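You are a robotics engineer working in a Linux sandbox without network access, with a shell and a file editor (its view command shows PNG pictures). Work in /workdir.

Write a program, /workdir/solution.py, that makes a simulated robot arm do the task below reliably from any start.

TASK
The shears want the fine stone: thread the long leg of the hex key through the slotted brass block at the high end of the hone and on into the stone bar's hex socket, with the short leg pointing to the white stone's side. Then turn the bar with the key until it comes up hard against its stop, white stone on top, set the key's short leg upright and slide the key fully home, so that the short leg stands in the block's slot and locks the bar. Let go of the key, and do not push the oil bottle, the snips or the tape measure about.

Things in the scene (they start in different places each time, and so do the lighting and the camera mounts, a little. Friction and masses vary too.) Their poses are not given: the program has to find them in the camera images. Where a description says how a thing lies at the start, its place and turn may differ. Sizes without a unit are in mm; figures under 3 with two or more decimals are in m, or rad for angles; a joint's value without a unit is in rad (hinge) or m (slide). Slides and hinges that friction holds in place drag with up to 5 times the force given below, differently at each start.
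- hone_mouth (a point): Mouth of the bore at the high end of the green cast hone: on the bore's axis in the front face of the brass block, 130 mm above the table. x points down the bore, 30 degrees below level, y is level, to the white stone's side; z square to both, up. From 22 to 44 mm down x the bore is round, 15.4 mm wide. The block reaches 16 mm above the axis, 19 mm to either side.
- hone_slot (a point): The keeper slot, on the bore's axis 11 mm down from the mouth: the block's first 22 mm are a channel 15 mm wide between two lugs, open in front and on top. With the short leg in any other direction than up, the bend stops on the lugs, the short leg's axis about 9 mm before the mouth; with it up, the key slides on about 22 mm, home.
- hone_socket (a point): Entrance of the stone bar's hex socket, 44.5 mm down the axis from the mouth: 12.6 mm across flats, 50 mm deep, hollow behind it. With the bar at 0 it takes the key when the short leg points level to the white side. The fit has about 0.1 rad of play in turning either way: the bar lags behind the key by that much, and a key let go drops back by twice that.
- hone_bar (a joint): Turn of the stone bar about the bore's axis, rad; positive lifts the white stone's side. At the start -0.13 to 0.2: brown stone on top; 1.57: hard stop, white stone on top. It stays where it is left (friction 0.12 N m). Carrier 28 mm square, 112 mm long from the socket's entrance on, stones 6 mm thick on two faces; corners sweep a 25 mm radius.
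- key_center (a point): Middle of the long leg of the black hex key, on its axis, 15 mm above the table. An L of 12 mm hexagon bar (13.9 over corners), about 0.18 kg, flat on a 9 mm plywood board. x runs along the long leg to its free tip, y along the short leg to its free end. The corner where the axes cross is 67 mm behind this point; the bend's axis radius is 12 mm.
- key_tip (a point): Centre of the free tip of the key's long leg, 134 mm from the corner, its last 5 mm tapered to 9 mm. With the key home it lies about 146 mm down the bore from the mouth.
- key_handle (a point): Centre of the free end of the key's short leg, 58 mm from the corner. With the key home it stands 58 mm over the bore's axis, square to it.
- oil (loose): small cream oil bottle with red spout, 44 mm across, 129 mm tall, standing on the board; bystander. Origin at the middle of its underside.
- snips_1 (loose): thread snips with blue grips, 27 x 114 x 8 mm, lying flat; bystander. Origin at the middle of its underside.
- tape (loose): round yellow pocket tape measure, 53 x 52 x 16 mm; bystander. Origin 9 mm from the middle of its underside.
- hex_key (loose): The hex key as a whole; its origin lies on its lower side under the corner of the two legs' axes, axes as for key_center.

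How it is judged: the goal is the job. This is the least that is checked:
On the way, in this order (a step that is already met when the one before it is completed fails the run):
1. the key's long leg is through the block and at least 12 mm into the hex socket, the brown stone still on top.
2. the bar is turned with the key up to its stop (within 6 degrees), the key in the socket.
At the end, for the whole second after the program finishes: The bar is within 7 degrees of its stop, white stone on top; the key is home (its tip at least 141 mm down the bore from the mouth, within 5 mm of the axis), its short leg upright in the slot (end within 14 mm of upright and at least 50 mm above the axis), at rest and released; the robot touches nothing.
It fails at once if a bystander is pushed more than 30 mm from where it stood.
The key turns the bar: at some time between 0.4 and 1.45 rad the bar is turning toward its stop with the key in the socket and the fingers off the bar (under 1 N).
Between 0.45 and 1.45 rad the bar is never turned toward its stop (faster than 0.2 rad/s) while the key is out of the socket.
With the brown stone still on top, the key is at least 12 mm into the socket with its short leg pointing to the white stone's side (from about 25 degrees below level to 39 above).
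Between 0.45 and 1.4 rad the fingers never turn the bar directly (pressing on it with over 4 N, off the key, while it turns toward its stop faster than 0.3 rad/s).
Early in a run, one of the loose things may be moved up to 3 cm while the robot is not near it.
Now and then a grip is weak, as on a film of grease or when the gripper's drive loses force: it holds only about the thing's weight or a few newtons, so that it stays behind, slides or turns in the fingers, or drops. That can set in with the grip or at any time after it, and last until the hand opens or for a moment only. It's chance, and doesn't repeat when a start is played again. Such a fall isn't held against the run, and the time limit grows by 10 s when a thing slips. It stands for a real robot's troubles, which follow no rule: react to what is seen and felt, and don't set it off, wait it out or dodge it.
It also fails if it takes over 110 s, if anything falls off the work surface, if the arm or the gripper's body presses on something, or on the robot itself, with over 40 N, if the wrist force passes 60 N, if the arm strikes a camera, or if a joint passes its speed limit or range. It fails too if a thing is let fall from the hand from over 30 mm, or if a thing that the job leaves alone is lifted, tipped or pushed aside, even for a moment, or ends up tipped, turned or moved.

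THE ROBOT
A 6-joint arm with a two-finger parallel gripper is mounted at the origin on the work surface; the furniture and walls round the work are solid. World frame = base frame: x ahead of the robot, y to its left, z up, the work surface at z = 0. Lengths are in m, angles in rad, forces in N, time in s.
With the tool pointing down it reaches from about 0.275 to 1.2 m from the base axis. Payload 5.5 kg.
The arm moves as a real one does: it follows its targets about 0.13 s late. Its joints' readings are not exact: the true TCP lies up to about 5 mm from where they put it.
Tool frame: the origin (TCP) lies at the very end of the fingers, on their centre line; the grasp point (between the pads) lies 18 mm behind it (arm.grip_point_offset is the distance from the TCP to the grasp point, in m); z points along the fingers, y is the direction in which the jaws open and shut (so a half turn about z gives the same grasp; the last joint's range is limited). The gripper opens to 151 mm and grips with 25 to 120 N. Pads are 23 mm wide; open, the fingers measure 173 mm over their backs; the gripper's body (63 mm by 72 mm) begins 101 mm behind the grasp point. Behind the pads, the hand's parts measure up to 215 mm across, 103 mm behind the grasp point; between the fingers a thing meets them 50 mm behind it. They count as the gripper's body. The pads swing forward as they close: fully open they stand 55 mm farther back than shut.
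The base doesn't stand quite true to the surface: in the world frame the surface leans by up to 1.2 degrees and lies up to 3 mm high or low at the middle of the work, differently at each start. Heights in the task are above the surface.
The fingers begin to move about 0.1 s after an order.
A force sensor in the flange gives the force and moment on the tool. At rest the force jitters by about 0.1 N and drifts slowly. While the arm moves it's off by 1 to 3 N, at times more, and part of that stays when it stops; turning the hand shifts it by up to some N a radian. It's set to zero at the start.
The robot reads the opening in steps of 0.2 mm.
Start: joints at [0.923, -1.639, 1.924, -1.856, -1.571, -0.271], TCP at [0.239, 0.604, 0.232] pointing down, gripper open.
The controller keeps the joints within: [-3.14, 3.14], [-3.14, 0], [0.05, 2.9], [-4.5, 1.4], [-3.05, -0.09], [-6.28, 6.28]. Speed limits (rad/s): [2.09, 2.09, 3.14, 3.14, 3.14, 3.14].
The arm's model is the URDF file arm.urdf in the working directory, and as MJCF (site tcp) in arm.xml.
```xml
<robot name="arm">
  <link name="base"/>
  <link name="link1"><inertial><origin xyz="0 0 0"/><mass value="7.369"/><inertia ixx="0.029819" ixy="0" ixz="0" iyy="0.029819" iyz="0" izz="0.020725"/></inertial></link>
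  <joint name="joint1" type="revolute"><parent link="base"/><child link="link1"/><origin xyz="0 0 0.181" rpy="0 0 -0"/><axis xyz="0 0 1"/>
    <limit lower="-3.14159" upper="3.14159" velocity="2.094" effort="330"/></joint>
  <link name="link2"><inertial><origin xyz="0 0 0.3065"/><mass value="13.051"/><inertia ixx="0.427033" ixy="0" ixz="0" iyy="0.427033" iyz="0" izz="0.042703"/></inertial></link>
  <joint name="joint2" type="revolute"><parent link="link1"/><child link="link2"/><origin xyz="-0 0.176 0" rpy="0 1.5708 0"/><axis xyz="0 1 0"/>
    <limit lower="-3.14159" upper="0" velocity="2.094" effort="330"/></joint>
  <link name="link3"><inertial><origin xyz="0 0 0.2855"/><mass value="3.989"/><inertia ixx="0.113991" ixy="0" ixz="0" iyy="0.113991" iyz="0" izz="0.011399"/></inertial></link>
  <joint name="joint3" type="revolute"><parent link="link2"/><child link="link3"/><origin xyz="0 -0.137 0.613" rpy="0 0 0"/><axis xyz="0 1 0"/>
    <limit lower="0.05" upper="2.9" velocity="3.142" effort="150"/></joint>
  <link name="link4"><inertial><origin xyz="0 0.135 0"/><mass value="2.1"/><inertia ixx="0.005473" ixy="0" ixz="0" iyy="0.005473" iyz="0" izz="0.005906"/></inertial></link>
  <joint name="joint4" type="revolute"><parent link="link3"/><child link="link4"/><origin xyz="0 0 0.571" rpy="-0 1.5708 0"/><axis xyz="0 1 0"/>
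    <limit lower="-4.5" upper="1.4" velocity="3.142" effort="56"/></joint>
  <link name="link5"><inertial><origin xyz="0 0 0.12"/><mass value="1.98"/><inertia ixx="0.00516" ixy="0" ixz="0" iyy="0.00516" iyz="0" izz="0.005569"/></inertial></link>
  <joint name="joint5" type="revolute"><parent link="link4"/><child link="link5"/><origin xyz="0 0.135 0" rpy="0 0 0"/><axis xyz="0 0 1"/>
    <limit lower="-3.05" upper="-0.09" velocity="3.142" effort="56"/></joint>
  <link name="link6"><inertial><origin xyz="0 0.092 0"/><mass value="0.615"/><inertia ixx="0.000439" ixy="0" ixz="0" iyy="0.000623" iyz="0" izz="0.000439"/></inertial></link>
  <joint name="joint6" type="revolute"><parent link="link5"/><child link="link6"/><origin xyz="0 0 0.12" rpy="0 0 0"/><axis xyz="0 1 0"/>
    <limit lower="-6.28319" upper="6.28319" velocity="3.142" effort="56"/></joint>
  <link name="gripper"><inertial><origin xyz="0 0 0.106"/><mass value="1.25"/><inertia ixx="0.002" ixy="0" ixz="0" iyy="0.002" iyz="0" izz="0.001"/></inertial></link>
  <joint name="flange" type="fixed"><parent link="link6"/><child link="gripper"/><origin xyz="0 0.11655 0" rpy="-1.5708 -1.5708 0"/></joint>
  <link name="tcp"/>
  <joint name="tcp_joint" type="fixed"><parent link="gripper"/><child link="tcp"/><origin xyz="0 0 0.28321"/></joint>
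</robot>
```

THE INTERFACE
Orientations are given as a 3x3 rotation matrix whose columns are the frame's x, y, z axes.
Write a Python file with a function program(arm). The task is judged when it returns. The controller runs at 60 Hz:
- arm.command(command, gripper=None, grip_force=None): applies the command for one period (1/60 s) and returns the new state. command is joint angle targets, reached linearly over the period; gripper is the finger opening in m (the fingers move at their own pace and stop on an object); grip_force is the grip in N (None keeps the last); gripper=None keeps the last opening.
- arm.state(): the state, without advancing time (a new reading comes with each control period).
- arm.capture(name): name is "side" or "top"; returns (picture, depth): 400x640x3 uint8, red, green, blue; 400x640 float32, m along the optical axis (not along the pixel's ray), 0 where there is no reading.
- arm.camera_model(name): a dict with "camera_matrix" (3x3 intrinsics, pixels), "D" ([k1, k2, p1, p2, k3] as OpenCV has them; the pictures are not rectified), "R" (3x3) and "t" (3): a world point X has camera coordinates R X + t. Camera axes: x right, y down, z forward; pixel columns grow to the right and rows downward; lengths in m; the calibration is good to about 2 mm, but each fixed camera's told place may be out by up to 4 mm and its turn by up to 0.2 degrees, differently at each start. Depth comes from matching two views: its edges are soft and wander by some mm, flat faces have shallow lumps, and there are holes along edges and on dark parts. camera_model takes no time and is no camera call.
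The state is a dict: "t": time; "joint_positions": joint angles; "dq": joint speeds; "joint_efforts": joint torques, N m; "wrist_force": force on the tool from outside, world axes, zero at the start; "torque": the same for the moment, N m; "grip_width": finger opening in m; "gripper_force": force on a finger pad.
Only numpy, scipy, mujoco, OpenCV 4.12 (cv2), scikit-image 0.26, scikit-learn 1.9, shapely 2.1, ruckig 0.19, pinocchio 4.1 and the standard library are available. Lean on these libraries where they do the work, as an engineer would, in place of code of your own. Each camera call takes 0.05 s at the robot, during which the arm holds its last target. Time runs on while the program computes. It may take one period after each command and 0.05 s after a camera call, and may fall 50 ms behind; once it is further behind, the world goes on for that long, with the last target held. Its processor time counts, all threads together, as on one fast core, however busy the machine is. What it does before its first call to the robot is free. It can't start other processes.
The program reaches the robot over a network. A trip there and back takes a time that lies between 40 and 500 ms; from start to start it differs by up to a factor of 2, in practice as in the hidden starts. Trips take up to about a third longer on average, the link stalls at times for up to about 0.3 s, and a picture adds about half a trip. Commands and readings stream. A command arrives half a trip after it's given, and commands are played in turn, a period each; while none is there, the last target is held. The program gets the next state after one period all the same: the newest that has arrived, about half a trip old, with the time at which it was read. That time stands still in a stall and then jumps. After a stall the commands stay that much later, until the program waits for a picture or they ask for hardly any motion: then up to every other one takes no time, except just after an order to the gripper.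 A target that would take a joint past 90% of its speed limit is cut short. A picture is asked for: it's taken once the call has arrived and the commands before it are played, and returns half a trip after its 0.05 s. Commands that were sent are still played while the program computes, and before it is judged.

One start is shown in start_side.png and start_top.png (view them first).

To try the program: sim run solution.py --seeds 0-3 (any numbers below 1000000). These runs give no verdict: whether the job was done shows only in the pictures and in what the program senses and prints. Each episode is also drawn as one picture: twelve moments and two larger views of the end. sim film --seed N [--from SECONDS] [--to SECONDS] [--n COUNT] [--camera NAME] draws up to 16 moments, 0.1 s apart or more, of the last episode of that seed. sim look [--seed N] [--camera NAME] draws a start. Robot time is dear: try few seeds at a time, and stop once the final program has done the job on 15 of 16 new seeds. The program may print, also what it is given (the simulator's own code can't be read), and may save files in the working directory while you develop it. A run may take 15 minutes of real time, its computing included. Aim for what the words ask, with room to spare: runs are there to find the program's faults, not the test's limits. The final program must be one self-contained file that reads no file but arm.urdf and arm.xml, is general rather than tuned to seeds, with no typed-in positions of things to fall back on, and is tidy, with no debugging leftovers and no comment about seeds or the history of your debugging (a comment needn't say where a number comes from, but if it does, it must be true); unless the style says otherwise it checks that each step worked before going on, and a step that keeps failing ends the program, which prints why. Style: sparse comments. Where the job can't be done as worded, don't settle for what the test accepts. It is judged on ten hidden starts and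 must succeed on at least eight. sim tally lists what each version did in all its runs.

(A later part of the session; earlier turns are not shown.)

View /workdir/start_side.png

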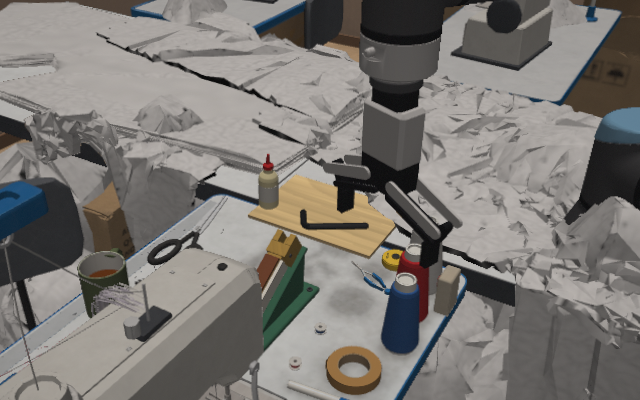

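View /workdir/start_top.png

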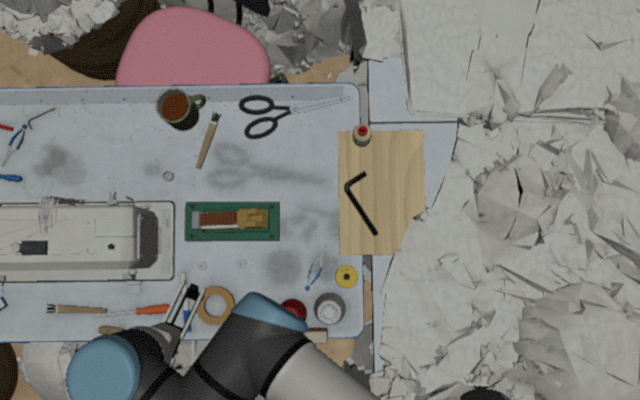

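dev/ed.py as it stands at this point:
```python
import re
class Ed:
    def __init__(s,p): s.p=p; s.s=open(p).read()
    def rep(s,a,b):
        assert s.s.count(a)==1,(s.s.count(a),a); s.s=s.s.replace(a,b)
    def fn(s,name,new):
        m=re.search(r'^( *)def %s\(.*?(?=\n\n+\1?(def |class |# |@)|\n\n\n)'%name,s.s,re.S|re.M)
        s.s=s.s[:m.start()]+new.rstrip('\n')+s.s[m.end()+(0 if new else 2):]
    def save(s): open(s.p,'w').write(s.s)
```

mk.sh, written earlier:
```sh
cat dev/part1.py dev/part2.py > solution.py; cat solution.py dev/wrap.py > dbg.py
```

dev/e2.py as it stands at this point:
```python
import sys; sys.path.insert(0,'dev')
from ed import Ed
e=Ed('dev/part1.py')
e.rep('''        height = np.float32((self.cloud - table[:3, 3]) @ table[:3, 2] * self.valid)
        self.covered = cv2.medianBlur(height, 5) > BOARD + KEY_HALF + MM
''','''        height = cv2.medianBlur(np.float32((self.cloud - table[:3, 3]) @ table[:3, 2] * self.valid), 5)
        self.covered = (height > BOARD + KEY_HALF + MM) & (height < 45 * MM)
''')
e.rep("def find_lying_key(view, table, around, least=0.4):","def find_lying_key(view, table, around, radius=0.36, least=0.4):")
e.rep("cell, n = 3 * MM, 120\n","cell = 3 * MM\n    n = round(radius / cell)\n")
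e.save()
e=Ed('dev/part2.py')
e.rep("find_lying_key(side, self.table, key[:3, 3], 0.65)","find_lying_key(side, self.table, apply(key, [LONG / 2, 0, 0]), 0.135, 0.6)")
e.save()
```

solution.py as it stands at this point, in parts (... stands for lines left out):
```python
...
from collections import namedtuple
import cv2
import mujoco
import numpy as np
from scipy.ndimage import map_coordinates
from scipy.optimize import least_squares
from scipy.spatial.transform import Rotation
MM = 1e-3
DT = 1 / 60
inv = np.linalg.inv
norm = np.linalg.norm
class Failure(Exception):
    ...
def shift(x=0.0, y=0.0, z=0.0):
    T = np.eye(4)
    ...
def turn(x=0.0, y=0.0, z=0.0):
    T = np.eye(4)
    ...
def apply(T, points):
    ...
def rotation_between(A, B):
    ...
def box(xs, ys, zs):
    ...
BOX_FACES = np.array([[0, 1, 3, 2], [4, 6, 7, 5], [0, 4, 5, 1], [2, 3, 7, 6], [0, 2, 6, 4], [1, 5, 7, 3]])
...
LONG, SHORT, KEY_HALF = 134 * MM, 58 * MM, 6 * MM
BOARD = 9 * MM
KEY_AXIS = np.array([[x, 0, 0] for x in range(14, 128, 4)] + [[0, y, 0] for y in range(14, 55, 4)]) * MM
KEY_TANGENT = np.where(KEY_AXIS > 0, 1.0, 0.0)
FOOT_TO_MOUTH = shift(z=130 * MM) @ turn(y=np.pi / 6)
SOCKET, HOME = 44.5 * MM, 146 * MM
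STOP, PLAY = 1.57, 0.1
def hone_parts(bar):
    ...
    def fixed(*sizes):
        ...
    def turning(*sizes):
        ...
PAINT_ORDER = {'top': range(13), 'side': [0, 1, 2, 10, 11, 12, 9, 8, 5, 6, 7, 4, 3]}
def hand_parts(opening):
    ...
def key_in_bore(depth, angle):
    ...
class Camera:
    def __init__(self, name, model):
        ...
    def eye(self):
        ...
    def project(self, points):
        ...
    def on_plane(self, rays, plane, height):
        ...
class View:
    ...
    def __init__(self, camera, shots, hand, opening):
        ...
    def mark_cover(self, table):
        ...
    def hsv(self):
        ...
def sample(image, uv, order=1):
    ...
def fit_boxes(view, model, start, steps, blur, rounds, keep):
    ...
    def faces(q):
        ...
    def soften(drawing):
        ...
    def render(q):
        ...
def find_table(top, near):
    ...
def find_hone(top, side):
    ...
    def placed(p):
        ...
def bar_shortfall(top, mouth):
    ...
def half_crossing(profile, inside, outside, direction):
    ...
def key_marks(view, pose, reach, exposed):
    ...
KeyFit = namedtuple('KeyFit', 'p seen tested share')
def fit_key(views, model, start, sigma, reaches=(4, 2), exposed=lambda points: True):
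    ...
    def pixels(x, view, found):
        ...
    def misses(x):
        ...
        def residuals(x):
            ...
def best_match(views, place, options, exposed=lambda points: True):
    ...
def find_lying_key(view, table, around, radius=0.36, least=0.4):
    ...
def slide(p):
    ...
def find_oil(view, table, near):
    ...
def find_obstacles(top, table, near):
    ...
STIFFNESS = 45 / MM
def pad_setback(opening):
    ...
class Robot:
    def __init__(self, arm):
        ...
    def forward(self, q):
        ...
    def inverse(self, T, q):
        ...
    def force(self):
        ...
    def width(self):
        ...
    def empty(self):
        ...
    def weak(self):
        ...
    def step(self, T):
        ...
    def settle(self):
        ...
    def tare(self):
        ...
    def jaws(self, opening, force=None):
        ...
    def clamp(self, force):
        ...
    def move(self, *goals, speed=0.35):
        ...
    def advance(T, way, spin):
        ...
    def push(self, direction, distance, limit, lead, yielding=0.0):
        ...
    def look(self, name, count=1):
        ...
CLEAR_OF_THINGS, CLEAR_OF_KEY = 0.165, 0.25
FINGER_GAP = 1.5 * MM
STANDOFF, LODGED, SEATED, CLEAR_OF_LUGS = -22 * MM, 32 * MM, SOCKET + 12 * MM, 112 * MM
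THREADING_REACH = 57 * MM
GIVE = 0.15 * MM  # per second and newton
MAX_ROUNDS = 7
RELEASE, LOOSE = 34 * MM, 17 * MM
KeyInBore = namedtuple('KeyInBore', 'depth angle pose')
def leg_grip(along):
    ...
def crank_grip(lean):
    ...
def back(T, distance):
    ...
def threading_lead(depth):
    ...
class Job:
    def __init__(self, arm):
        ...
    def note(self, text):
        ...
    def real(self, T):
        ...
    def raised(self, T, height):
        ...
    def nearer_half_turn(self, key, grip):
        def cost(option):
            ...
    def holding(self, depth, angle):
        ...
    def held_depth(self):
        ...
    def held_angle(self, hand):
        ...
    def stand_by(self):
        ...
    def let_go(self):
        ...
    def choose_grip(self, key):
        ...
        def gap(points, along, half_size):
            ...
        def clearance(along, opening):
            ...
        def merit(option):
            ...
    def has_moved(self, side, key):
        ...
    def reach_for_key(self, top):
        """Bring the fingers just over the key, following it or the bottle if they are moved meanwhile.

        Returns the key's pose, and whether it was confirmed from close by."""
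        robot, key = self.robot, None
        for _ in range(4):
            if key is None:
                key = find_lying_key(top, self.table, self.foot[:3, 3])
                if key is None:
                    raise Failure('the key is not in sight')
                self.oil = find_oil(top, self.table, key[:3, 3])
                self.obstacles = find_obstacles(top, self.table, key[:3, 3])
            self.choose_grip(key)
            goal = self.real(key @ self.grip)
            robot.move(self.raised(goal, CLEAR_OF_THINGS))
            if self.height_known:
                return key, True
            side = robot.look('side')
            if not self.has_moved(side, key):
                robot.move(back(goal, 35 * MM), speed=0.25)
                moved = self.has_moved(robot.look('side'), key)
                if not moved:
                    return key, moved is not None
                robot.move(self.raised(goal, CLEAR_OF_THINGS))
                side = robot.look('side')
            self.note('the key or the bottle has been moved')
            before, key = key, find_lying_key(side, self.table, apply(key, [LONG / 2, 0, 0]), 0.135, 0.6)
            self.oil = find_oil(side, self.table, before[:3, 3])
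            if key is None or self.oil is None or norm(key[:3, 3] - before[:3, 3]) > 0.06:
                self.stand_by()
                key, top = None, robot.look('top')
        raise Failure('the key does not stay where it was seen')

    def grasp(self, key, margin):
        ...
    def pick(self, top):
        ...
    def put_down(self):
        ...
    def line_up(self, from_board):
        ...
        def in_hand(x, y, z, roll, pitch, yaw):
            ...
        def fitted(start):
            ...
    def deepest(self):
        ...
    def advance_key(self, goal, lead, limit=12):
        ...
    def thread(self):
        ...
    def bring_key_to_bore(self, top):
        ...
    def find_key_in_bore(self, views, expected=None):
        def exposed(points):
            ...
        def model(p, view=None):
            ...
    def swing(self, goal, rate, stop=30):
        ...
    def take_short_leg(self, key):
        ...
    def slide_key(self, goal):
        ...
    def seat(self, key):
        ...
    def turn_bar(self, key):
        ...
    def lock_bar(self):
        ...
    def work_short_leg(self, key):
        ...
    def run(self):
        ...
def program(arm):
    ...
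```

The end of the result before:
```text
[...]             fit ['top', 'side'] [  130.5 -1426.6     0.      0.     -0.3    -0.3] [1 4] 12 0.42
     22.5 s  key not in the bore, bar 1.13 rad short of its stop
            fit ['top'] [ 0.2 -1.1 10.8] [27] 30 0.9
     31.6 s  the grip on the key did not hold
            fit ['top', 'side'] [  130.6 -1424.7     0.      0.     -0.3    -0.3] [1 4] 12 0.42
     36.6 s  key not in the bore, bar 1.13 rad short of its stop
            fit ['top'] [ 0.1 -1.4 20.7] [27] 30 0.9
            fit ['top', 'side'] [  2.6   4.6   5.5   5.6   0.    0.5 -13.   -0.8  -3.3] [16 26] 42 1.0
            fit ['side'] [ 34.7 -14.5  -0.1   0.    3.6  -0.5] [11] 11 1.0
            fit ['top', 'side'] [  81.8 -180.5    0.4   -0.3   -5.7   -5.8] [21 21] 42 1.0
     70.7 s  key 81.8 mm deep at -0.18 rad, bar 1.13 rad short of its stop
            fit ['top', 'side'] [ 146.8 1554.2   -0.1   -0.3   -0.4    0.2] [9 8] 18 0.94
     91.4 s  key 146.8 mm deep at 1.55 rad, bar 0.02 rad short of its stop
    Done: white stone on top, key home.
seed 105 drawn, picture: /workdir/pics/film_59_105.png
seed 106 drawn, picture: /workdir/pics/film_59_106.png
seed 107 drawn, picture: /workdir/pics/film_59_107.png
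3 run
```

```bash
cd /workdir && python3 dev/log.py 349146 11 44 15; python3 dev/log.py 349146 4
```

View /workdir/dev/a.png

```text
11.01 [504.1  95.3 166.6] [-0.   0.  17.4] [-5.8  1.3 -0. ] [0.07 0.12 0.14] 40.1 0
11.26 [504.4  95.1 155.2] [-0.4  0.1 64.6] [-5.   1.7 -0.8] [0.08 0.12 0.12] 40.1 0
11.53 [503.7  94.5  99.4] [-0.4  0.2 49.7] [-5.   1.6 -0.3] [0.05 0.09 0.11] 40.1 0
11.76 [502.4  94.1  55.7] [ 0.3 -0.1  8.5] [-5.  2.  1.] [0.06 0.09 0.12] 40.1 0
12.00 [502.5  94.   47.3] [ 0.1 -0.1  0.2] [-5.5  1.6 -0.1] [0.07 0.1  0.11] 40.1 0
12.52 [502.7  94.   47.2] [-0.   0.  10.2] [-5.7  1.7 -0.3] [0.06 0.1  0.12] 40.1 0
12.80 [503.   93.8  39.1] [-0.4  0.1 23. ] [-5.4  2.1 -1.3] [0.07 0.1  0.11] 40.1 0
13.06 [502.   93.7  17.7] [ 0.3 -0.1  1.6] [-5.8  1.5 -0.1] [0.04 0.08 0.13] 40.1 0
13.32 [502.2  93.6  16.1] [ 0. -0. -0.] [-5.4  1.6 -0.9] [0.05 0.1  0.13] 40.1 0
13.54 [502.3  93.6  16.1] [-0.  -0.   0.6] [-5.5  1.6 -0.4] [0.05 0.09 0.12] 40.1 0
13.80 [502.3  93.6  15.6] [0.  0.  0.8] [-5.3  1.4 -0.5] [0.05 0.09 0.13] 40.1 0
14.06 [502.3  93.6  15. ] [-0.   0.   0.8] [-5.2  1.4 -0.4] [0.06 0.09 0.11] 40.1 0
14.29 [502.3  93.6  14.4] [-0.   0.   0.8] [-5.4  1.4 -0.6] [0.06 0.09 0.12] 40.1 0
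14.53 [502.2  93.6  13.7] [0.  0.  0.8] [-5.3  1.2 -0.5] [0.05 0.09 0.12] 40.1 0
14.81 [502.2  93.6  13. ] [0.  0.  0.8] [-5.2  1.1 -0.5] [0.05 0.1  0.13] 40.1 0
15.05 [502.2  93.6  12.4] [ 0.  -0.   0.7] [-5.4  1.3 -0.7] [0.06 0.1  0.14] 40.1 0
15.29 [502.2  93.6  11.8] [-0.  -0.   0.8] [-5.1  1.3 -0.1] [0.06 0.1  0.13] 40.1 0
15.56 [502.2  93.6  11.1] [-0.  -0.   0.8] [-5.2  1.3 -0.3] [0.06 0.11 0.13] 40.1 0
15.81 [502.2  93.6  10.5] [-0.  -0.   0.7] [-5.3  1.4 -0.3] [0.06 0.11 0.13] 40.1 0
16.06 [502.2  93.6   9.9] [-0.   0.   0.7] [-5.3  1.3 -0.6] [0.06 0.1  0.13] 40.1 0
16.30 [502.2  93.6   9.3] [0.  0.  0.7] [-5.2  1.4 -0.4] [0.06 0.09 0.12] 40.1 0
16.55 [502.2  93.6   8.6] [-0.   0.   0.8] [-6.   1.6 -2.4] [ 0.07 -0.18  0.11] 40.1 1
16.82 [502.1  93.6   9.1] [ 0.1  0.  -3.5] [-5.5  1.5  0.6] [0.08 0.09 0.13] 40.1 0
17.06 [502.3  93.6  12.6] [-0.1  0.  -0.1] [-5.2  0.9 -0.2] [0.06 0.12 0.13] 31.8 0
17.31 [502.2  93.6  12.6] [ 0. -0. -0.] [-5.2  1.2 -0. ] [0.07 0.12 0.13] 21.1 0
17.56 [502.2  93.6  12.6] [-0. -0. -0.] [-5.2  1.2  0. ] [0.07 0.12 0.14] 6.6 0
17.82 [502.2  93.6  12.6] [-0. -0.  0.] [-5.2  1.3  0.2] [0.07 0.12 0.13] 0.0 0
18.06 [502.2  93.6  12.6] [ 0. -0. -0.] [-5.2  1.   0.2] [0.08 0.12 0.14] -0.0 0
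18.31 [502.2  93.6  12.6] [ 0.  0. -0.] [-5.3  1.1 -0.3] [0.07 0.11 0.13] 16.9 0
18.54 [502.2  93.6  12.6] [-0. -0.  0.] [-5.3  1.3  0.2] [0.07 0.12 0.13] 33.9 0
18.81 [502.2  93.6  12.6] [  0.   -0.  -14.9] [-5.   1.   0.2] [0.07 0.12 0.13] 33.9 0
19.06 [501.8  93.7  20.5] [  0.4  -0.1 -82.7] [-5.1  1.3  2.3] [0.08 0.12 0.12] 33.9 0
19.31 [503.4  94.3  82.5] [ -0.3   0.1 -80.4] [-4.7  1.   0.1] [0.09 0.14 0.13] 33.9 0
19.55 [504.8  95.  151.3] [ -0.8   0.3 -19.4] [-5.6  1.4 -2.6] [0.09 0.14 0.11] 33.9 0
19.81 [504.3  95.3 167.2] [ -0.1   0.1 -60.6] [-5.4  1.5  0.3] [0.08 0.13 0.11] 33.9 0
20.05 [503.7  95.4 174.6] [ -1.1  -1.1 -77.5] [-5.6  1.5  3.2] [0.09 0.13 0.12] 33.9 0
20.31 [505.4  96.  231.7] [-23.5 -15.  -20.8] [-5.7  1.8 -2.3] [0.08 0.14 0.12] 33.9 0
20.57 [503.3  99.7 251.8] [-71.5 -47.6  -2.2] [-4.2  1.9 -0.4] [0.   0.27 0.11] 33.9 0
20.80 [489.  123.4 252.5] [-113.3  -84.4   -8.7] [-3.6  2.2  0.3] [-0.07  0.12  0.11] 33.9 0
21.06 [454.9 180.1 253.4] [-107.7 -104.9  -22. ] [-4.1  1.3 -0.6] [-0.13 -0.51  0.11] 33.9 0
21.30 [413.6 248.5 254.3] [-67.  -93.3 -26.2] [-4.2  0.6 -0.4] [-0.07 -1.24  0.11] 33.9 0
21.56 [373.7 313.6 255. ] [-21.6 -45.8 -14.1] [-4.6 -0.5 -2.2] [ 0.06 -1.84  0.13] 33.9 0
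21.78 [352.6 347.4 255.5] [ -3.9 -11.5  -3.6] [-4.7 -1.  -1.3] [ 0.12 -2.08  0.13] 33.9 0
22.07 [346.  358.  255.9] [ 0.1 -0.2 -0.1] [-4.1  0.5 -1.1] [ 0.02 -2.01  0.13] 33.9 0
23.52 [346.  358.3 256. ] [ 0.  0. -0.] [-4.   0.6 -1.3] [-0.   -2.    0.12] 33.9 0
23.76 [346.  358.2 256.1] [0.2 5.  2.6] [-3.8  0.3 -1.4] [ 0.01 -2.01  0.12] 39.4 0
24.01 [347.6 355.  254.7] [ 1.  23.9 12.2] [-3.6 -0.5 -1.5] [ 0.1  -2.03  0.14] 40.1 0
24.27 [357.3 336.8 247.5] [ 0.4 46.5 22.3] [-4.2 -1.5 -1.3] [ 0.18 -1.9   0.15] 40.1 0
24.52 [376.5 300.9 233.4] [-4.2 62.6 27. ] [-3.7 -0.8 -1.3] [ 0.24 -1.58  0.13] 40.1 0
24.77 [402.6 252.5 215. ] [-11.6  64.6  25.3] [-2.9 -0.9  0.1] [ 0.23 -1.13  0.1 ] 40.1 0
25.02 [429.5 202.  195.9] [-15.6  51.3  19.2] [-1.2 -0.8 -0.8] [ 0.1  -0.63  0.08] 40.1 0
25.26 [450.7 161.7 180.3] [-12.2  30.   11.4] [-0.8  0.   0.6] [-0.05 -0.27  0.05] 40.1 0
25.50 [463.7 137.1 170.7] [-4.4  9.3  3.5] [-0.4 -0.1  0. ] [-0.11 -0.02  0.03] 40.1 0
25.77 [468.3 128.5 167.4] [-0.3  0.5  6.4] [-0.4 -0.1 -0.1] [-0.07  0.06  0.02] 40.1 0
25.99 [468.7 128.  163.6] [-0.2 -0.3 48.7] [-0.3 -0.3 -1.7] [-0.02  0.06  0.03] 40.1 0
26.25 [468.6 127.5 124.7] [-0.4 -0.6 75.4] [ 0.5 -0.6 -1. ] [-0.04  0.04  0.01] 40.1 0
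26.51 [467.5 126.8  58.4] [-0.2 -0.3 43.4] [-0.   0.6  1.3] [-0.08  0.08  0.01] 40.1 0
26.73 [466.5 126.4  21.1] [0.1 0.2 8. ] [-0.7 -0.1  1.4] [-0.04  0.05  0.02] 40.1 0
27.01 [466.5 126.3  13.2] [0.  0.1 0.1] [-0.4 -0.3 -0.4] [-0.05  0.03  0.03] 40.1 0
27.26 [466.6 126.3  13.1] [0.  0.  0.3] [-0.1 -0.2 -0.6] [-0.04  0.04  0.02] 40.1 0
27.51 [466.6 126.3  13. ] [ 0.  -0.   0.8] [-0.2 -0.2 -0.3] [-0.03  0.04  0.02] 40.1 0
27.74 [466.6 126.3  12.3] [ 0.  -0.   0.8] [-0.3 -0.4 -0.2] [-0.03  0.06  0.02] 40.1 0
28.01 [466.6 126.3  11.6] [ 0.  -0.   0.7] [-0.  -0.2 -0. ] [-0.02  0.05  0.02] 40.1 0
28.27 [466.5 126.3  10.9] [0.  0.  0.7] [-0.3  0.1  0.1] [-0.02  0.06  0.01] 40.1 0
28.52 [466.5 126.2  10.2] [0.  0.  0.7] [-0.1  0.2  0.1] [-0.03  0.05  0.  ] 40.1 0
28.77 [466.6 126.2   9.6] [ 0.  -0.   0.7] [-0.5  0.2 -0.3] [-0.03  0.06  0.03] 40.1 0
28.96 [466.6 126.2   9.1] [-0.  -0.   0.8] [-0.5  0.1 -0.2] [-0.03  0.05  0.02] 40.1 0
29.25 [466.6 126.2   8.6] [-0.  -0.1  0.9] [-1.2 -1.1 -3. ] [ 0.24 -0.24  0.04] 40.1 1
29.52 [466.7 126.2   8.4] [-0.  -0.2 -4.1] [ -6.4  -8.6 -18.7] [ 3.29 -2.18  0.04] 40.1 10
29.77 [466.7 126.3  12.5] [-0.1 -0.1 -0.1] [-0.5 -0.  -0.2] [-0.03  0.06  0.03] 32.3 0
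30.02 [466.6 126.3  12.6] [-0.  0.  0.] [-0.6 -0.2  0.2] [-0.02  0.06  0.02] 20.4 0
30.26 [466.8 126.2  12.8] [-0.1 -0.2  0.3] [-2.9 -3.3 -8.9] [ 1.25 -0.94  0.06] 11.0 25
30.51 [466.8 126.2  12.8] [-0.1 -0.2  0.2] [-0.5 -0.4 -3.4] [ 0.12 -0.08  0.03] 10.8 26
30.76 [466.8 126.2  12.8] [-0.1 -0.2 -1.8] [-0.6 -0.3 -3.6] [ 0.12 -0.08  0.04] 10.8 26
31.01 [466.5 126.3  14.1] [ 0.1  0.1 -2.5] [-0.5 -0.3  1.5] [0.06 0.12 0.02] 10.8 25
31.26 [466.6 126.4  16.5] [-0.   0.  -0.1] [-0.  -0.1  0.9] [0.04 0.19 0.01] 10.3 30
31.51 [466.6 126.3  16.5] [ 0.  0. -0.] [ 0.1 -0.1  1.3] [0.04 0.2  0.01] 10.3 30
31.77 [466.6 126.4  16.5] [-0.   0.1 -0. ] [ 0.1 -0.   1.2] [0.03 0.2  0.01] 10.3 30
31.99 [466.6 126.3  16.5] [ 0.  0. -0.] [-0.2 -0.   0.1] [-0.02  0.06  0.01] 33.9 0
32.17 [466.6 126.3  16.5] [ 0.  0. -0.] [-0.3 -0.1 -0.2] [-0.01  0.06  0.01] 33.9 0
32.48 [466.6 126.3  16.5] [ 0.  0. -0.] [-0.3 -0.1 -0. ] [-0.02  0.06  0.  ] 33.9 0
32.76 [466.6 126.3  16.6] [  0.    0.  -30.7] [-0.2 -0.   0.2] [-0.02  0.06  0.02] 33.9 0
32.98 [466.3 126.5  30.7] [  0.2   0.3 -98.3] [-0.5 -0.3  3.1] [0.02 0.08 0.02] 33.9 0
33.26 [468.4 127.3 109. ] [ -0.3  -0.6 -57.9] [ 0.3  0.2 -1.2] [-0.02  0.08  0.03] 33.9 0
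33.38 [469.1 127.7 143.9] [ -0.5  -0.8 -39.9] [-0.3 -0.6 -2. ] [-0.    0.09  0.02] 33.9 0
33.76 [468.3 128.  169.9] [  0.1   0.1 -74.9] [-0.4  0.   2.3] [-0.01  0.07  0.01] 33.9 0
33.99 [469.2 128.5 214. ] [  1.3  -2.8 -38.2] [-0.9  0.3 -0.2] [-0.02  0.08  0.03] 33.9 0
34.26 [469.6 129.5 251.1] [  9.4 -19.8  -1.5] [ 0.1  0.4 -0.5] [-0.06  0.06  0.01] 33.9 0
34.51 [464.2 138.9 252.3] [ 21.1 -46.7  -1. ] [-0.7  0.6  0.2] [-0.11 -0.04 -0.  ] 33.9 0
34.76 [449.9 165.7 252.8] [ 24.8 -71.7  -1.5] [-1.3  0.7 -0.6] [-0.01 -0.27  0.02] 33.9 0
34.98 [430.3 202.4 253.5] [ 19.3 -90.1  -3.4] [-1.6  0.9 -0.5] [ 0.1  -0.61  0.04] 33.9 0
35.26 [399.6 259.5 254.2] [  2.  -74.8  -7. ] [-2.6  0.5 -1.1] [ 0.23 -1.18  0.09] 33.9 0
35.50 [374.9 305.1 254.6] [ -5.5 -50.8  -8.3] [-3.3 -0.8 -1.4] [ 0.25 -1.62  0.11] 33.9 0
35.76 [355.7 340.1 255.3] [ -4.  -19.5  -4.5] [-4.  -0.6 -0.6] [ 0.19 -1.94  0.12] 33.9 0
36.01 [347.2 355.7 255.8] [-0.5 -2.7 -0.8] [-4.  -0.2 -1.7] [ 0.1  -2.04  0.13] 33.9 0
36.26 [346.  358.2 255.9] [ 0.1 -0.1 -0.1] [-3.5  0.5 -1.3] [ 0.01 -2.    0.11] 33.9 0
37.93 [346.  358.2 256. ] [0.1 1.1 0.5] [-3.4  0.4 -0.9] [ 0.01 -2.    0.11] 33.9 0
38.18 [346.5 357.1 255.6] [ 0.5 13.1  6.8] [-4.1 -0.4 -1.3] [ 0.08 -2.01  0.15] 40.1 0
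38.43 [351.9 347.1 251.6] [ 0.9 35.4 17.6] [-3.9 -1.2 -2. ] [ 0.17 -1.99  0.16] 40.1 0
38.67 [365.7 321.1 241.3] [-1.5 57.5 26.2] [-3.5 -0.6 -0.2] [ 0.23 -1.76  0.15] 40.1 0
38.92 [388.8 278.  224.6] [-8.3 67.3 27.4] [-2.7 -0.8 -0.9] [ 0.24 -1.37  0.13] 40.1 0
39.17 [416.  227.3 205.5] [-15.1  61.1  23.2] [-1.9  0.7 -0.3] [ 0.18 -0.88  0.09] 40.1 0
39.42 [441.  180.  187.5] [-15.3  41.5  15.6] [-0.7 -0.4 -0.7] [ 0.04 -0.42  0.05] 40.1 0
39.66 [457.6 148.5 175.2] [-9.2 20.1  7.7] [-0.3  0.  -0.7] [-0.04 -0.12  0.03] 40.1 0
39.93 [466.9 130.6 168.2] [-1.4  2.7  1.4] [-0.2 -0.1  0. ] [-0.12  0.03  0.04] 40.1 0
40.17 [468.3 128.  167.1] [-0.1  0.1 25.3] [-0.1  0.  -0.1] [-0.03  0.05  0.02] 40.1 0
40.41 [468.5 127.7 151.8] [-0.3 -0.4 73. ] [ 0.1  0.1 -1.8] [-0.04  0.03  0.01] 40.1 0
40.67 [468.  127.   92.8] [-0.3 -0.6 67.8] [-1.2 -0.4 -1.2] [-0.04  0.05  0.01] 40.1 0
40.92 [466.6 126.4  34.3] [ 0.   0.1 21.1] [ 0.5 -0.2  0.6] [-0.04  0.04  0.02] 40.1 0
41.17 [466.1 126.2  13.9] [0.2 0.3 0.8] [-0.4  0.4 -0.1] [-0.04  0.03  0.  ] 40.1 0
41.41 [466.4 126.2  13.1] [0. 0. 0.] [-0.4  0.4 -0.3] [-0.03  0.06  0.01] 40.1 0
41.63 [466.4 126.2  13.1] [-0.   0.   0.6] [-0.5  0.1 -0.3] [-0.03  0.05  0.01] 40.1 0
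41.92 [466.4 126.2  12.7] [ 0.  -0.   0.7] [-0.4  0.2 -0.2] [-0.02  0.04  0.01] 40.1 0
42.16 [466.4 126.2  12.1] [-0.   0.   0.8] [-0.5  0.1  0. ] [-0.02  0.06  0.02] 40.1 0
42.40 [466.4 126.2  11.5] [-0.   0.   0.7] [-0.6  0.  -0.3] [-0.02  0.06  0.01] 40.1 0
42.68 [466.4 126.2  10.8] [0.  0.  0.7] [-0.6 -0.3 -0.4] [-0.03  0.05  0.01] 40.1 0
42.92 [466.4 126.2  10.1] [-0.  -0.   0.8] [-0.6  0.2  0.2] [-0.03  0.06  0.01] 40.1 0
43.17 [466.3 126.2   9.4] [0.  0.  0.7] [-0.3  0.2 -0.2] [-0.03  0.04  0.  ] 40.1 0
43.42 [466.4 126.2   8.7] [-0.  -0.   0.8] [-0.6  0.1 -0.6] [-0.03  0.04  0.01] 40.1 0
43.68 [466.6 126.1   8.4] [-0.1 -0.2 -4.2] [ -7.   -8.8 -22.1] [ 3.38 -2.45  0.03] 40.1 11
43.90 [466.5 126.2  12.2] [-0.1 -0.  -0.4] [-0.4  0.4  0.4] [-0.01  0.08  0.01] 36.4 0
```

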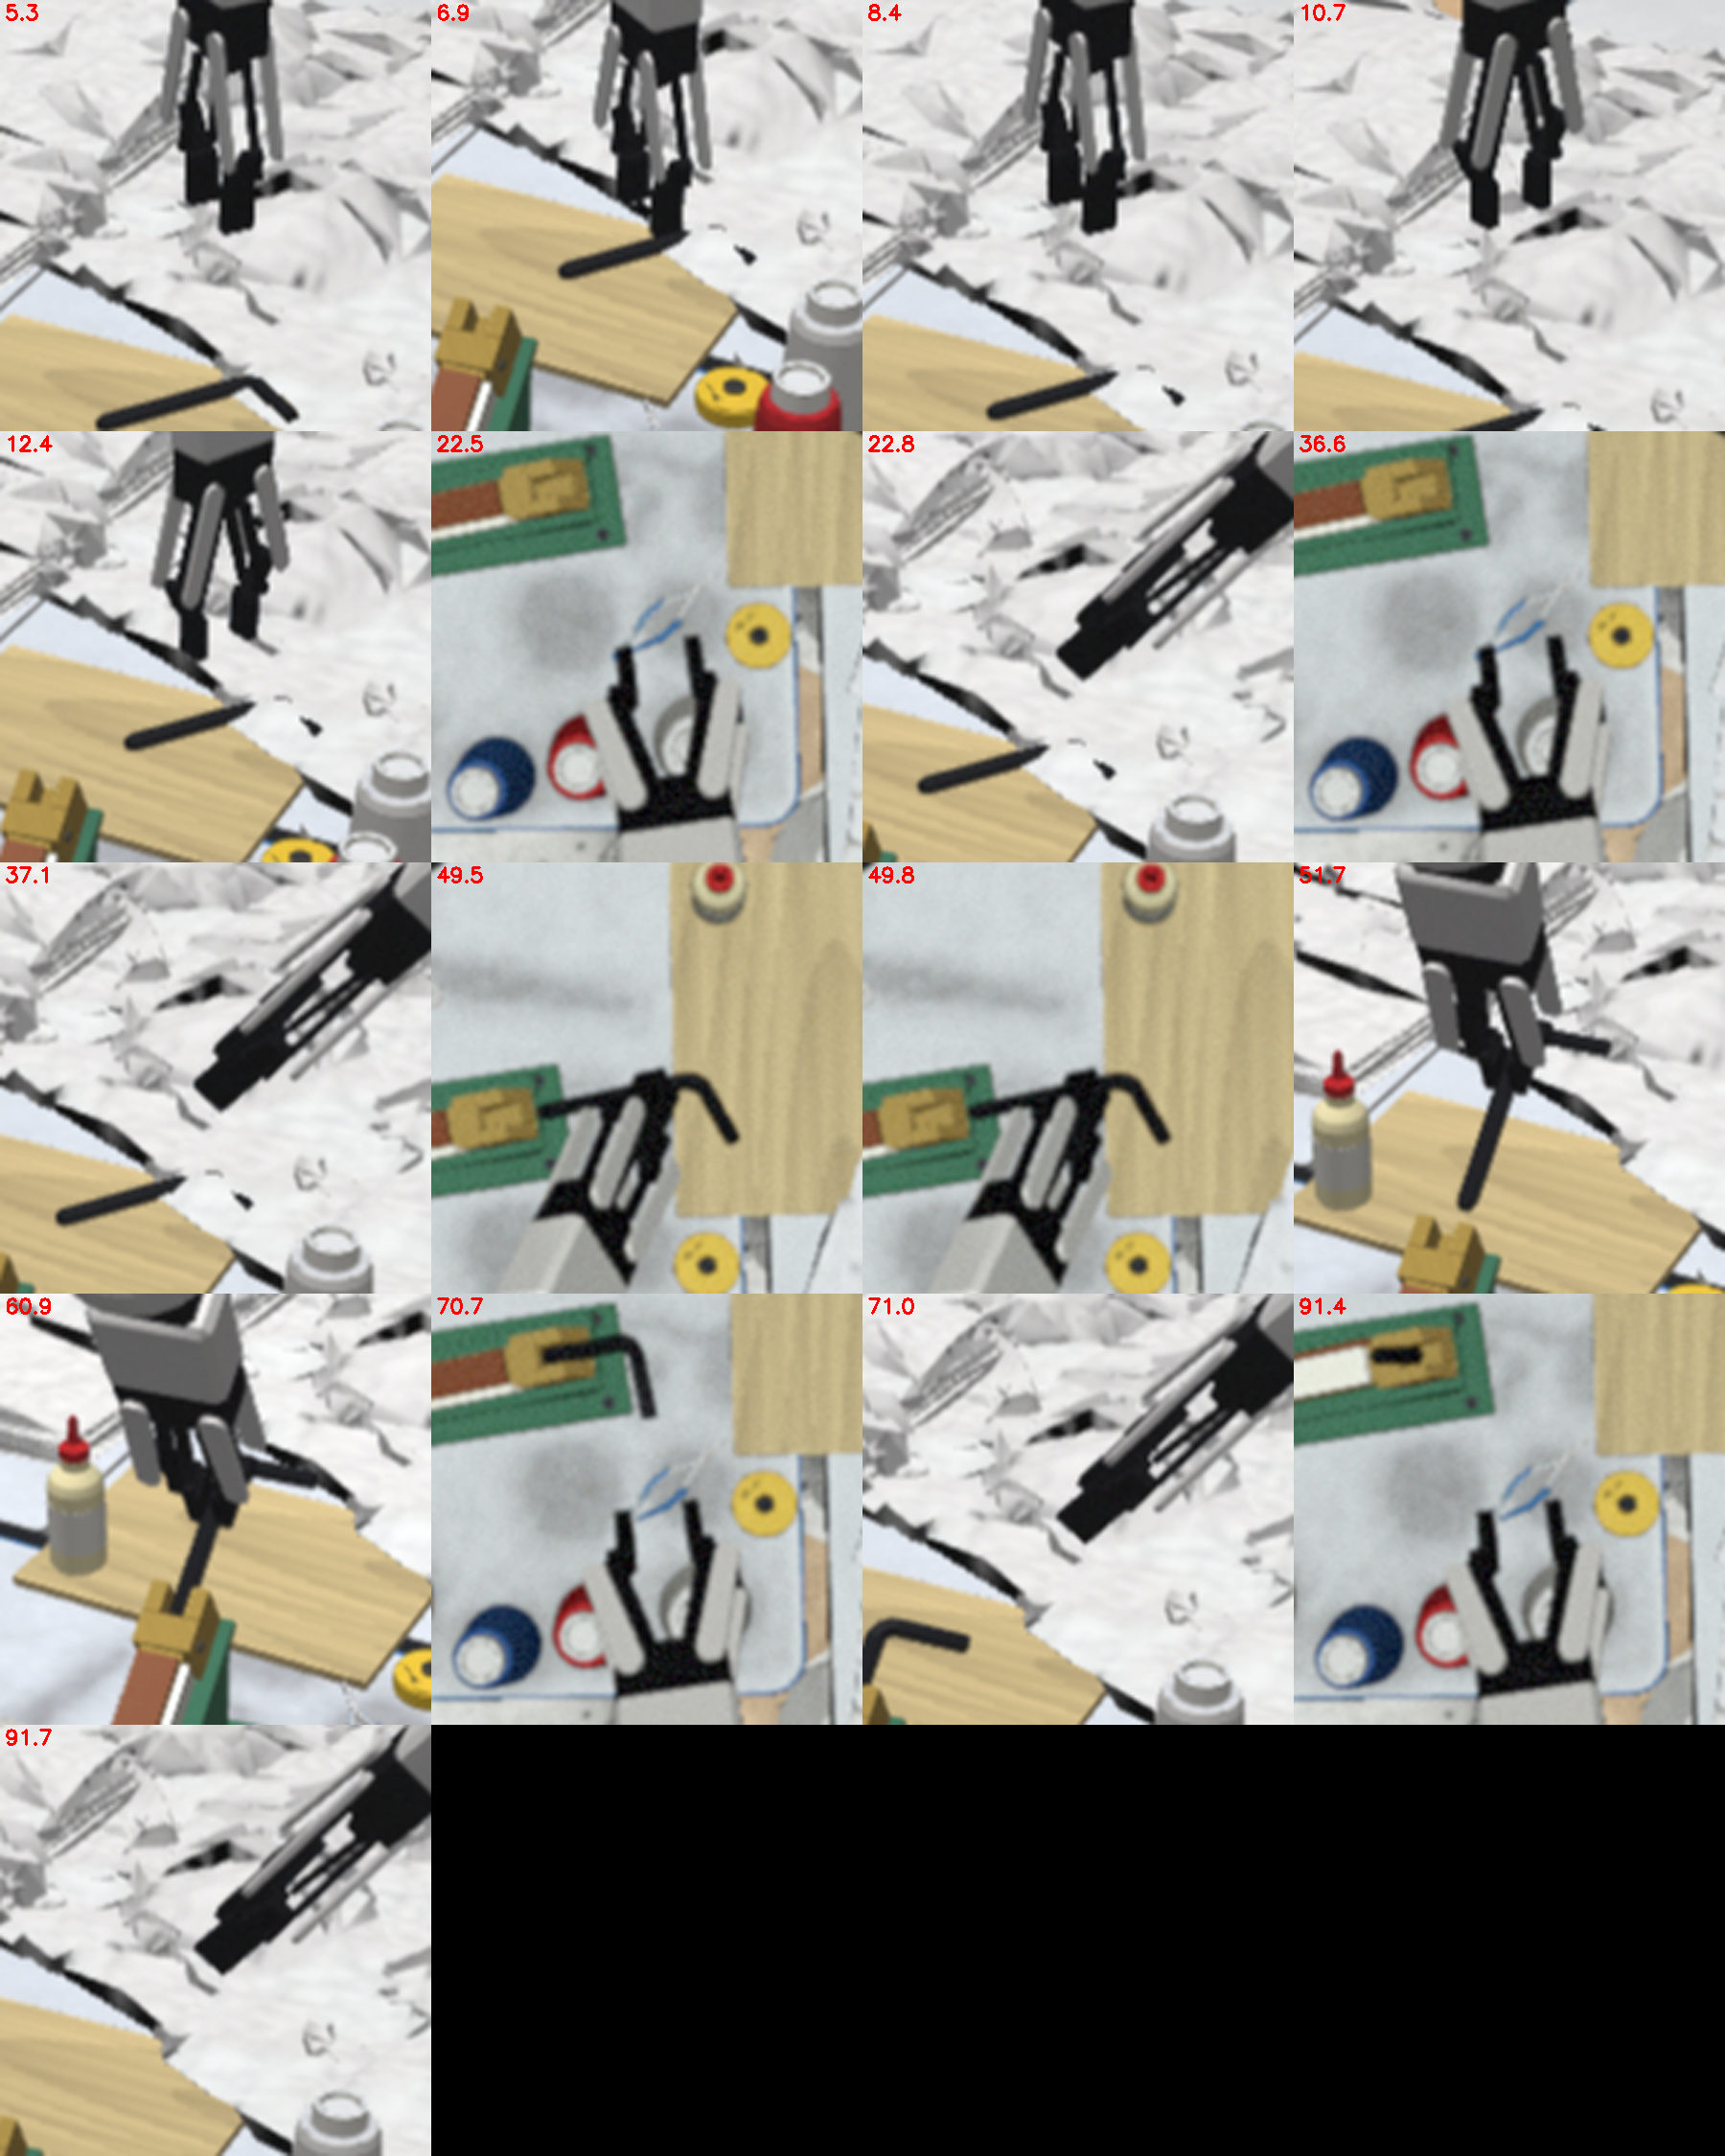

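```bash
cd /workdir && cat > dev/e3.py <<'E'
import sys; sys.path.insert(0,'dev')
from ed import Ed
e=Ed('dev/part2.py')
e.rep('''            if key is None or self.oil is None or norm(key[:3, 3] - before[:3, 3]) > 0.06:
''','''            nearby = key is not None and norm(key[:3, 3] - before[:3, 3]) < 0.05
            if self.oil is None or not nearby or norm(rotation_between(before, key)) > 0.2:
''')
e.save()
E
python3 dev/e3.py && sh mk.sh && awk 'length>120' solution.py; sim run solution.py --seeds 200-203 2>&1
```

```text
seed 200: ran (74.12 s, 1.33 s of it while the program computed)
  peaks (forces smoothed over 0.04 s; joint_speed as a share of its limit): {'wrist_N': 26.97, 'joint_speed': 0.68}
  printed:
      8.3 s  the key or the bottle has been moved
     48.3 s  key 68.7 mm deep at -0.23 rad, bar 1.10 rad short of its stop
     72.3 s  key 145.8 mm deep at 1.58 rad, bar -0.02 rad short of its stop
    Done: white stone on top, key home.
seed 201: ran (61.71 s, 1.01 s of it while the program computed)
  peaks (forces smoothed over 0.04 s; joint_speed as a share of its limit): {'wrist_N': 24.29, 'joint_speed': 0.63}
  printed:
     37.8 s  key 73.5 mm deep at 0.01 rad, bar 0.89 rad short of its stop
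     60.1 s  key 145.6 mm deep at 1.57 rad, bar -0.01 rad short of its stop
    Done: white stone on top, key home.
seed 202: ran (68.04 s, 1.19 s of it while the program computed)
  peaks (forces smoothed over 0.04 s; joint_speed as a share of its limit): {'wrist_N': 23.84, 'joint_speed': 0.65}
  printed:
      7.9 s  the key or the bottle has been moved
     44.2 s  key 76.1 mm deep at -0.18 rad, bar 1.01 rad short of its stop
     66.3 s  key 146.6 mm deep at 1.57 rad, bar 0.01 rad short of its stop
    Done: white stone on top, key home.
seed 203: ran (70.83 s, 1.82 s of it while the program computed)
  peaks (forces smoothed over 0.04 s; joint_speed as a share of its limit): {'wrist_N': 23.3, 'joint_speed': 0.56}
  printed:
      4.8 s  the key or the bottle has been moved
     46.6 s  key 76.0 mm deep at 0.01 rad, bar 0.91 rad short of its stop
     69.1 s  key 146.2 mm deep at 1.57 rad, bar 0.00 rad short of its stop
    Done: white stone on top, key home.
seed 200 drawn, picture: /workdir/pics/film_63_200.png
seed 201 drawn, picture: /workdir/pics/film_63_201.png
seed 202 drawn, picture: /workdir/pics/film_63_202.png
seed 203 drawn, picture: /workdir/pics/film_63_203.png
4 run
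```

```bash
cd /workdir && sim run solution.py --seeds 204-209 2>&1
```

View /workdir/pics/film_63_200.png

```text
seed 204: ran (64.81 s, 2.0 s of it while the program computed)
  peaks (forces smoothed over 0.04 s; joint_speed as a share of its limit): {'wrist_N': 12.69, 'joint_speed': 0.63}
  printed:
      4.8 s  the key or the bottle has been moved
     42.5 s  key 77.6 mm deep at 0.10 rad, bar 0.98 rad short of its stop
     63.2 s  key 145.7 mm deep at 1.56 rad, bar 0.02 rad short of its stop
    Done: white stone on top, key home.
seed 205: ran (67.96 s, 1.88 s of it while the program computed)
  peaks (forces smoothed over 0.04 s; joint_speed as a share of its limit): {'wrist_N': 24.97, 'joint_speed': 0.59}
  printed:
      4.8 s  the key or the bottle has been moved
     44.4 s  key 80.0 mm deep at -0.13 rad, bar 1.01 rad short of its stop
     66.3 s  key 146.4 mm deep at 1.55 rad, bar 0.06 rad short of its stop
    Done: white stone on top, key home.
seed 206: ran (69.06 s, 1.88 s of it while the program computed)
  peaks (forces smoothed over 0.04 s; joint_speed as a share of its limit): {'wrist_N': 24.62, 'joint_speed': 0.58}
  printed:
      5.1 s  the key or the bottle has been moved
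     45.7 s  key 76.3 mm deep at -0.03 rad, bar 0.98 rad short of its stop
     67.3 s  key 146.1 mm deep at 1.56 rad, bar 0.02 rad short of its stop
    Done: white stone on top, key home.
seed 207: ran (70.14 s, 1.88 s of it while the program computed)
  peaks (forces smoothed over 0.04 s; joint_speed as a share of its limit): {'wrist_N': 17.49, 'joint_speed': 0.6}
  printed:
      5.1 s  the key or the bottle has been moved
     46.0 s  key 81.3 mm deep at -0.03 rad, bar 1.00 rad short of its stop
     68.4 s  key 145.8 mm deep at 1.57 rad, bar -0.01 rad short of its stop
    Done: white stone on top, key home.
seed 208: ran (64.27 s, 1.8 s of it while the program computed)
  peaks (forces smoothed over 0.04 s; joint_speed as a share of its limit): {'wrist_N': 22.67, 'joint_speed': 0.58}
  printed:
      4.3 s  the key or the bottle has been moved
     42.0 s  key 80.0 mm deep at -0.16 rad, bar 0.84 rad short of its stop
     62.7 s  key 146.4 mm deep at 1.56 rad, bar 0.01 rad short of its stop
    Done: white stone on top, key home.
seed 209: ran (72.92 s, 1.3 s of it while the program computed)
  peaks (forces smoothed over 0.04 s; joint_speed as a share of its limit): {'wrist_N': 26.88, 'joint_speed': 0.59}
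  printed:
      8.8 s  the key or the bottle has been moved
     46.4 s  key 76.0 mm deep at -0.21 rad, bar 0.97 rad short of its stop
     71.1 s  key 145.4 mm deep at 1.57 rad, bar -0.01 rad short of its stop
    Done: white stone on top, key home.
seed 204 drawn, picture: /workdir/pics/film_69_204.png
seed 205 drawn, picture: /workdir/pics/film_69_205.png
seed 206 drawn, picture: /workdir/pics/film_69_206.png
seed 207 drawn, picture: /workdir/pics/film_69_207.png
seed 208 drawn, picture: /workdir/pics/film_69_208.png
seed 209 drawn, picture: /workdir/pics/film_69_209.png
6 run
```

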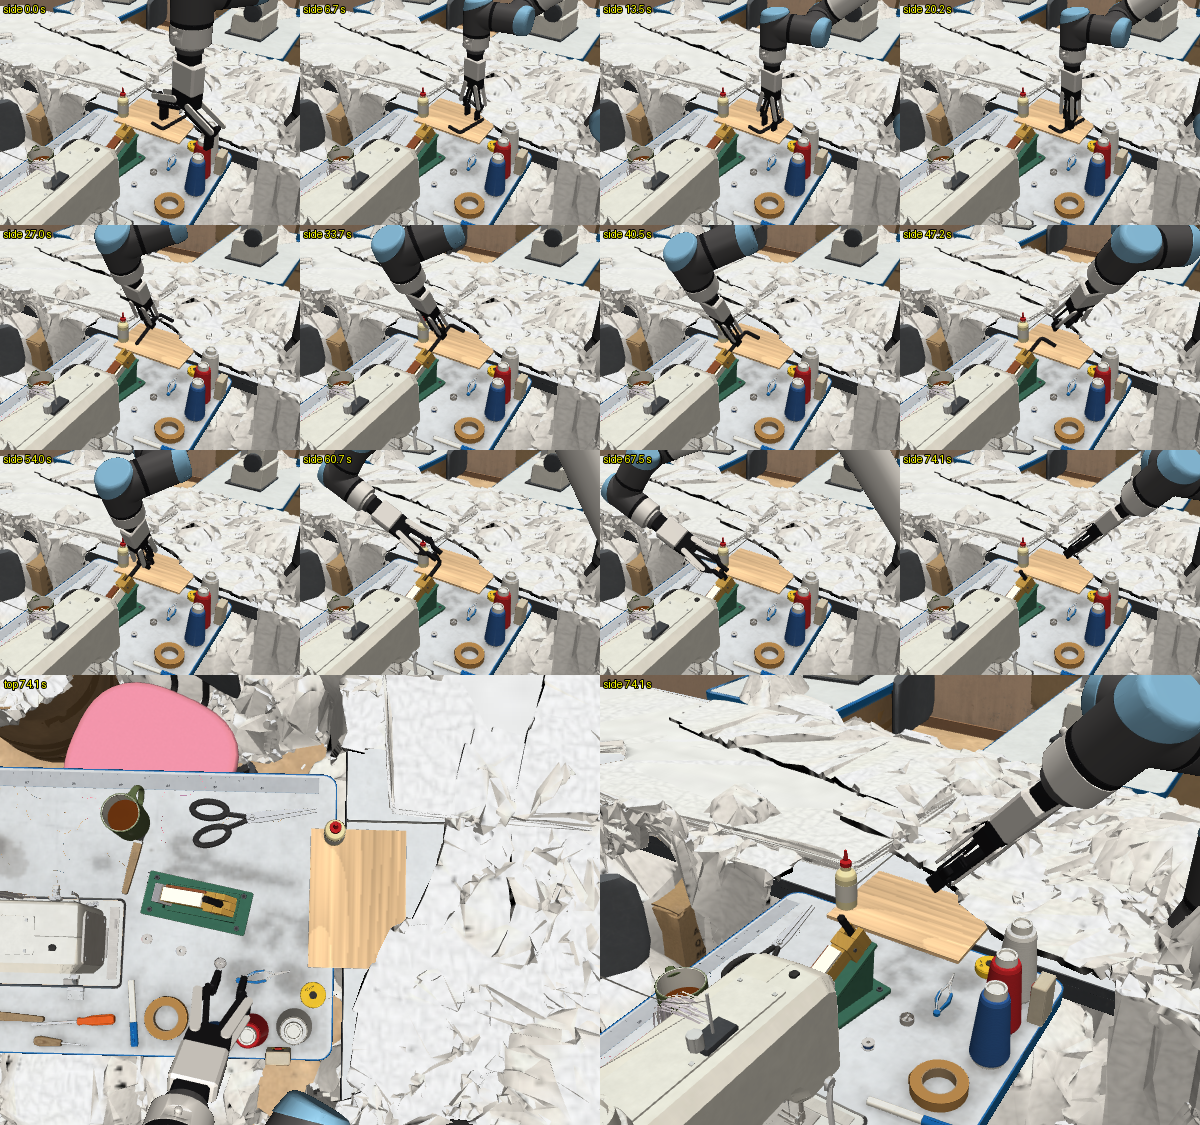

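```bash
cd /workdir && sim run solution.py --seeds 210-215 2>&1
```

```text
seed 210: ran (77.46 s, 1.88 s of it while the program computed)
  peaks (forces smoothed over 0.04 s; joint_speed as a share of its limit): {'wrist_N': 18.56, 'joint_speed': 0.61}
  printed:
      5.4 s  the key or the bottle has been moved
     50.0 s  key 71.7 mm deep at -0.17 rad, bar 0.96 rad short of its stop
     75.6 s  key 145.5 mm deep at 1.56 rad, bar 0.01 rad short of its stop
    Done: white stone on top, key home.
seed 211: ran (71.51 s, 1.87 s of it while the program computed)
  peaks (forces smoothed over 0.04 s; joint_speed as a share of its limit): {'wrist_N': 27.68, 'joint_speed': 0.63}
  printed:
      5.0 s  the key or the bottle has been moved
     46.5 s  key 78.8 mm deep at -0.21 rad, bar 0.94 rad short of its stop
     69.8 s  key 147.1 mm deep at 1.57 rad, bar 0.01 rad short of its stop
    Done: white stone on top, key home.
seed 212: ran (2.27 s, 0.05 s of it while the program computed)
  peaks (forces smoothed over 0.04 s; joint_speed as a share of its limit): {'wrist_N': 0.03, 'joint_speed': 0.0}
  printed:
    Stopped: the green patch in sight is not the size of the hone
seed 213: ran (81.08 s, 2.54 s of it while the program computed)
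  peaks (forces smoothed over 0.04 s; joint_speed as a share of its limit): {'wrist_N': 46.71, 'joint_speed': 0.63}
  printed:
      4.9 s  the key or the bottle has been moved
     20.2 s  the grip on the key did not hold
     24.0 s  key not in the bore, bar 1.04 rad short of its stop
     56.8 s  key 76.5 mm deep at -0.14 rad, bar 1.04 rad short of its stop
     79.4 s  key 146.3 mm deep at 1.58 rad, bar 0.00 rad short of its stop
    Done: white stone on top, key home.
seed 214: ran (73.27 s, 1.77 s of it while the program computed)
  peaks (forces smoothed over 0.04 s; joint_speed as a share of its limit): {'wrist_N': 22.9, 'joint_speed': 0.59}
  printed:
      5.0 s  the key or the bottle has been moved
     47.9 s  key 80.7 mm deep at -0.08 rad, bar 1.06 rad short of its stop
     71.5 s  key 147.1 mm deep at 1.57 rad, bar -0.00 rad short of its stop
    Done: white stone on top, key home.
seed 215: ran (72.51 s, 1.82 s of it while the program computed)
  peaks (forces smoothed over 0.04 s; joint_speed as a share of its limit): {'wrist_N': 25.5, 'joint_speed': 0.62}
  printed:
      4.9 s  the key or the bottle has been moved
     48.0 s  key 80.3 mm deep at 0.04 rad, bar 0.32 rad short of its stop
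     70.7 s  key 146.3 mm deep at 1.56 rad, bar -0.06 rad short of its stop
    Done: white stone on top, key home.
seed 210 drawn, picture: /workdir/pics/film_75_210.png
seed 211 drawn, picture: /workdir/pics/film_75_211.png
seed 212 drawn, picture: /workdir/pics/film_75_212.png
seed 213 drawn, picture: /workdir/pics/film_75_213.png
seed 214 drawn, picture: /workdir/pics/film_75_214.png
seed 215 drawn, picture: /workdir/pics/film_75_215.png
6 run
```

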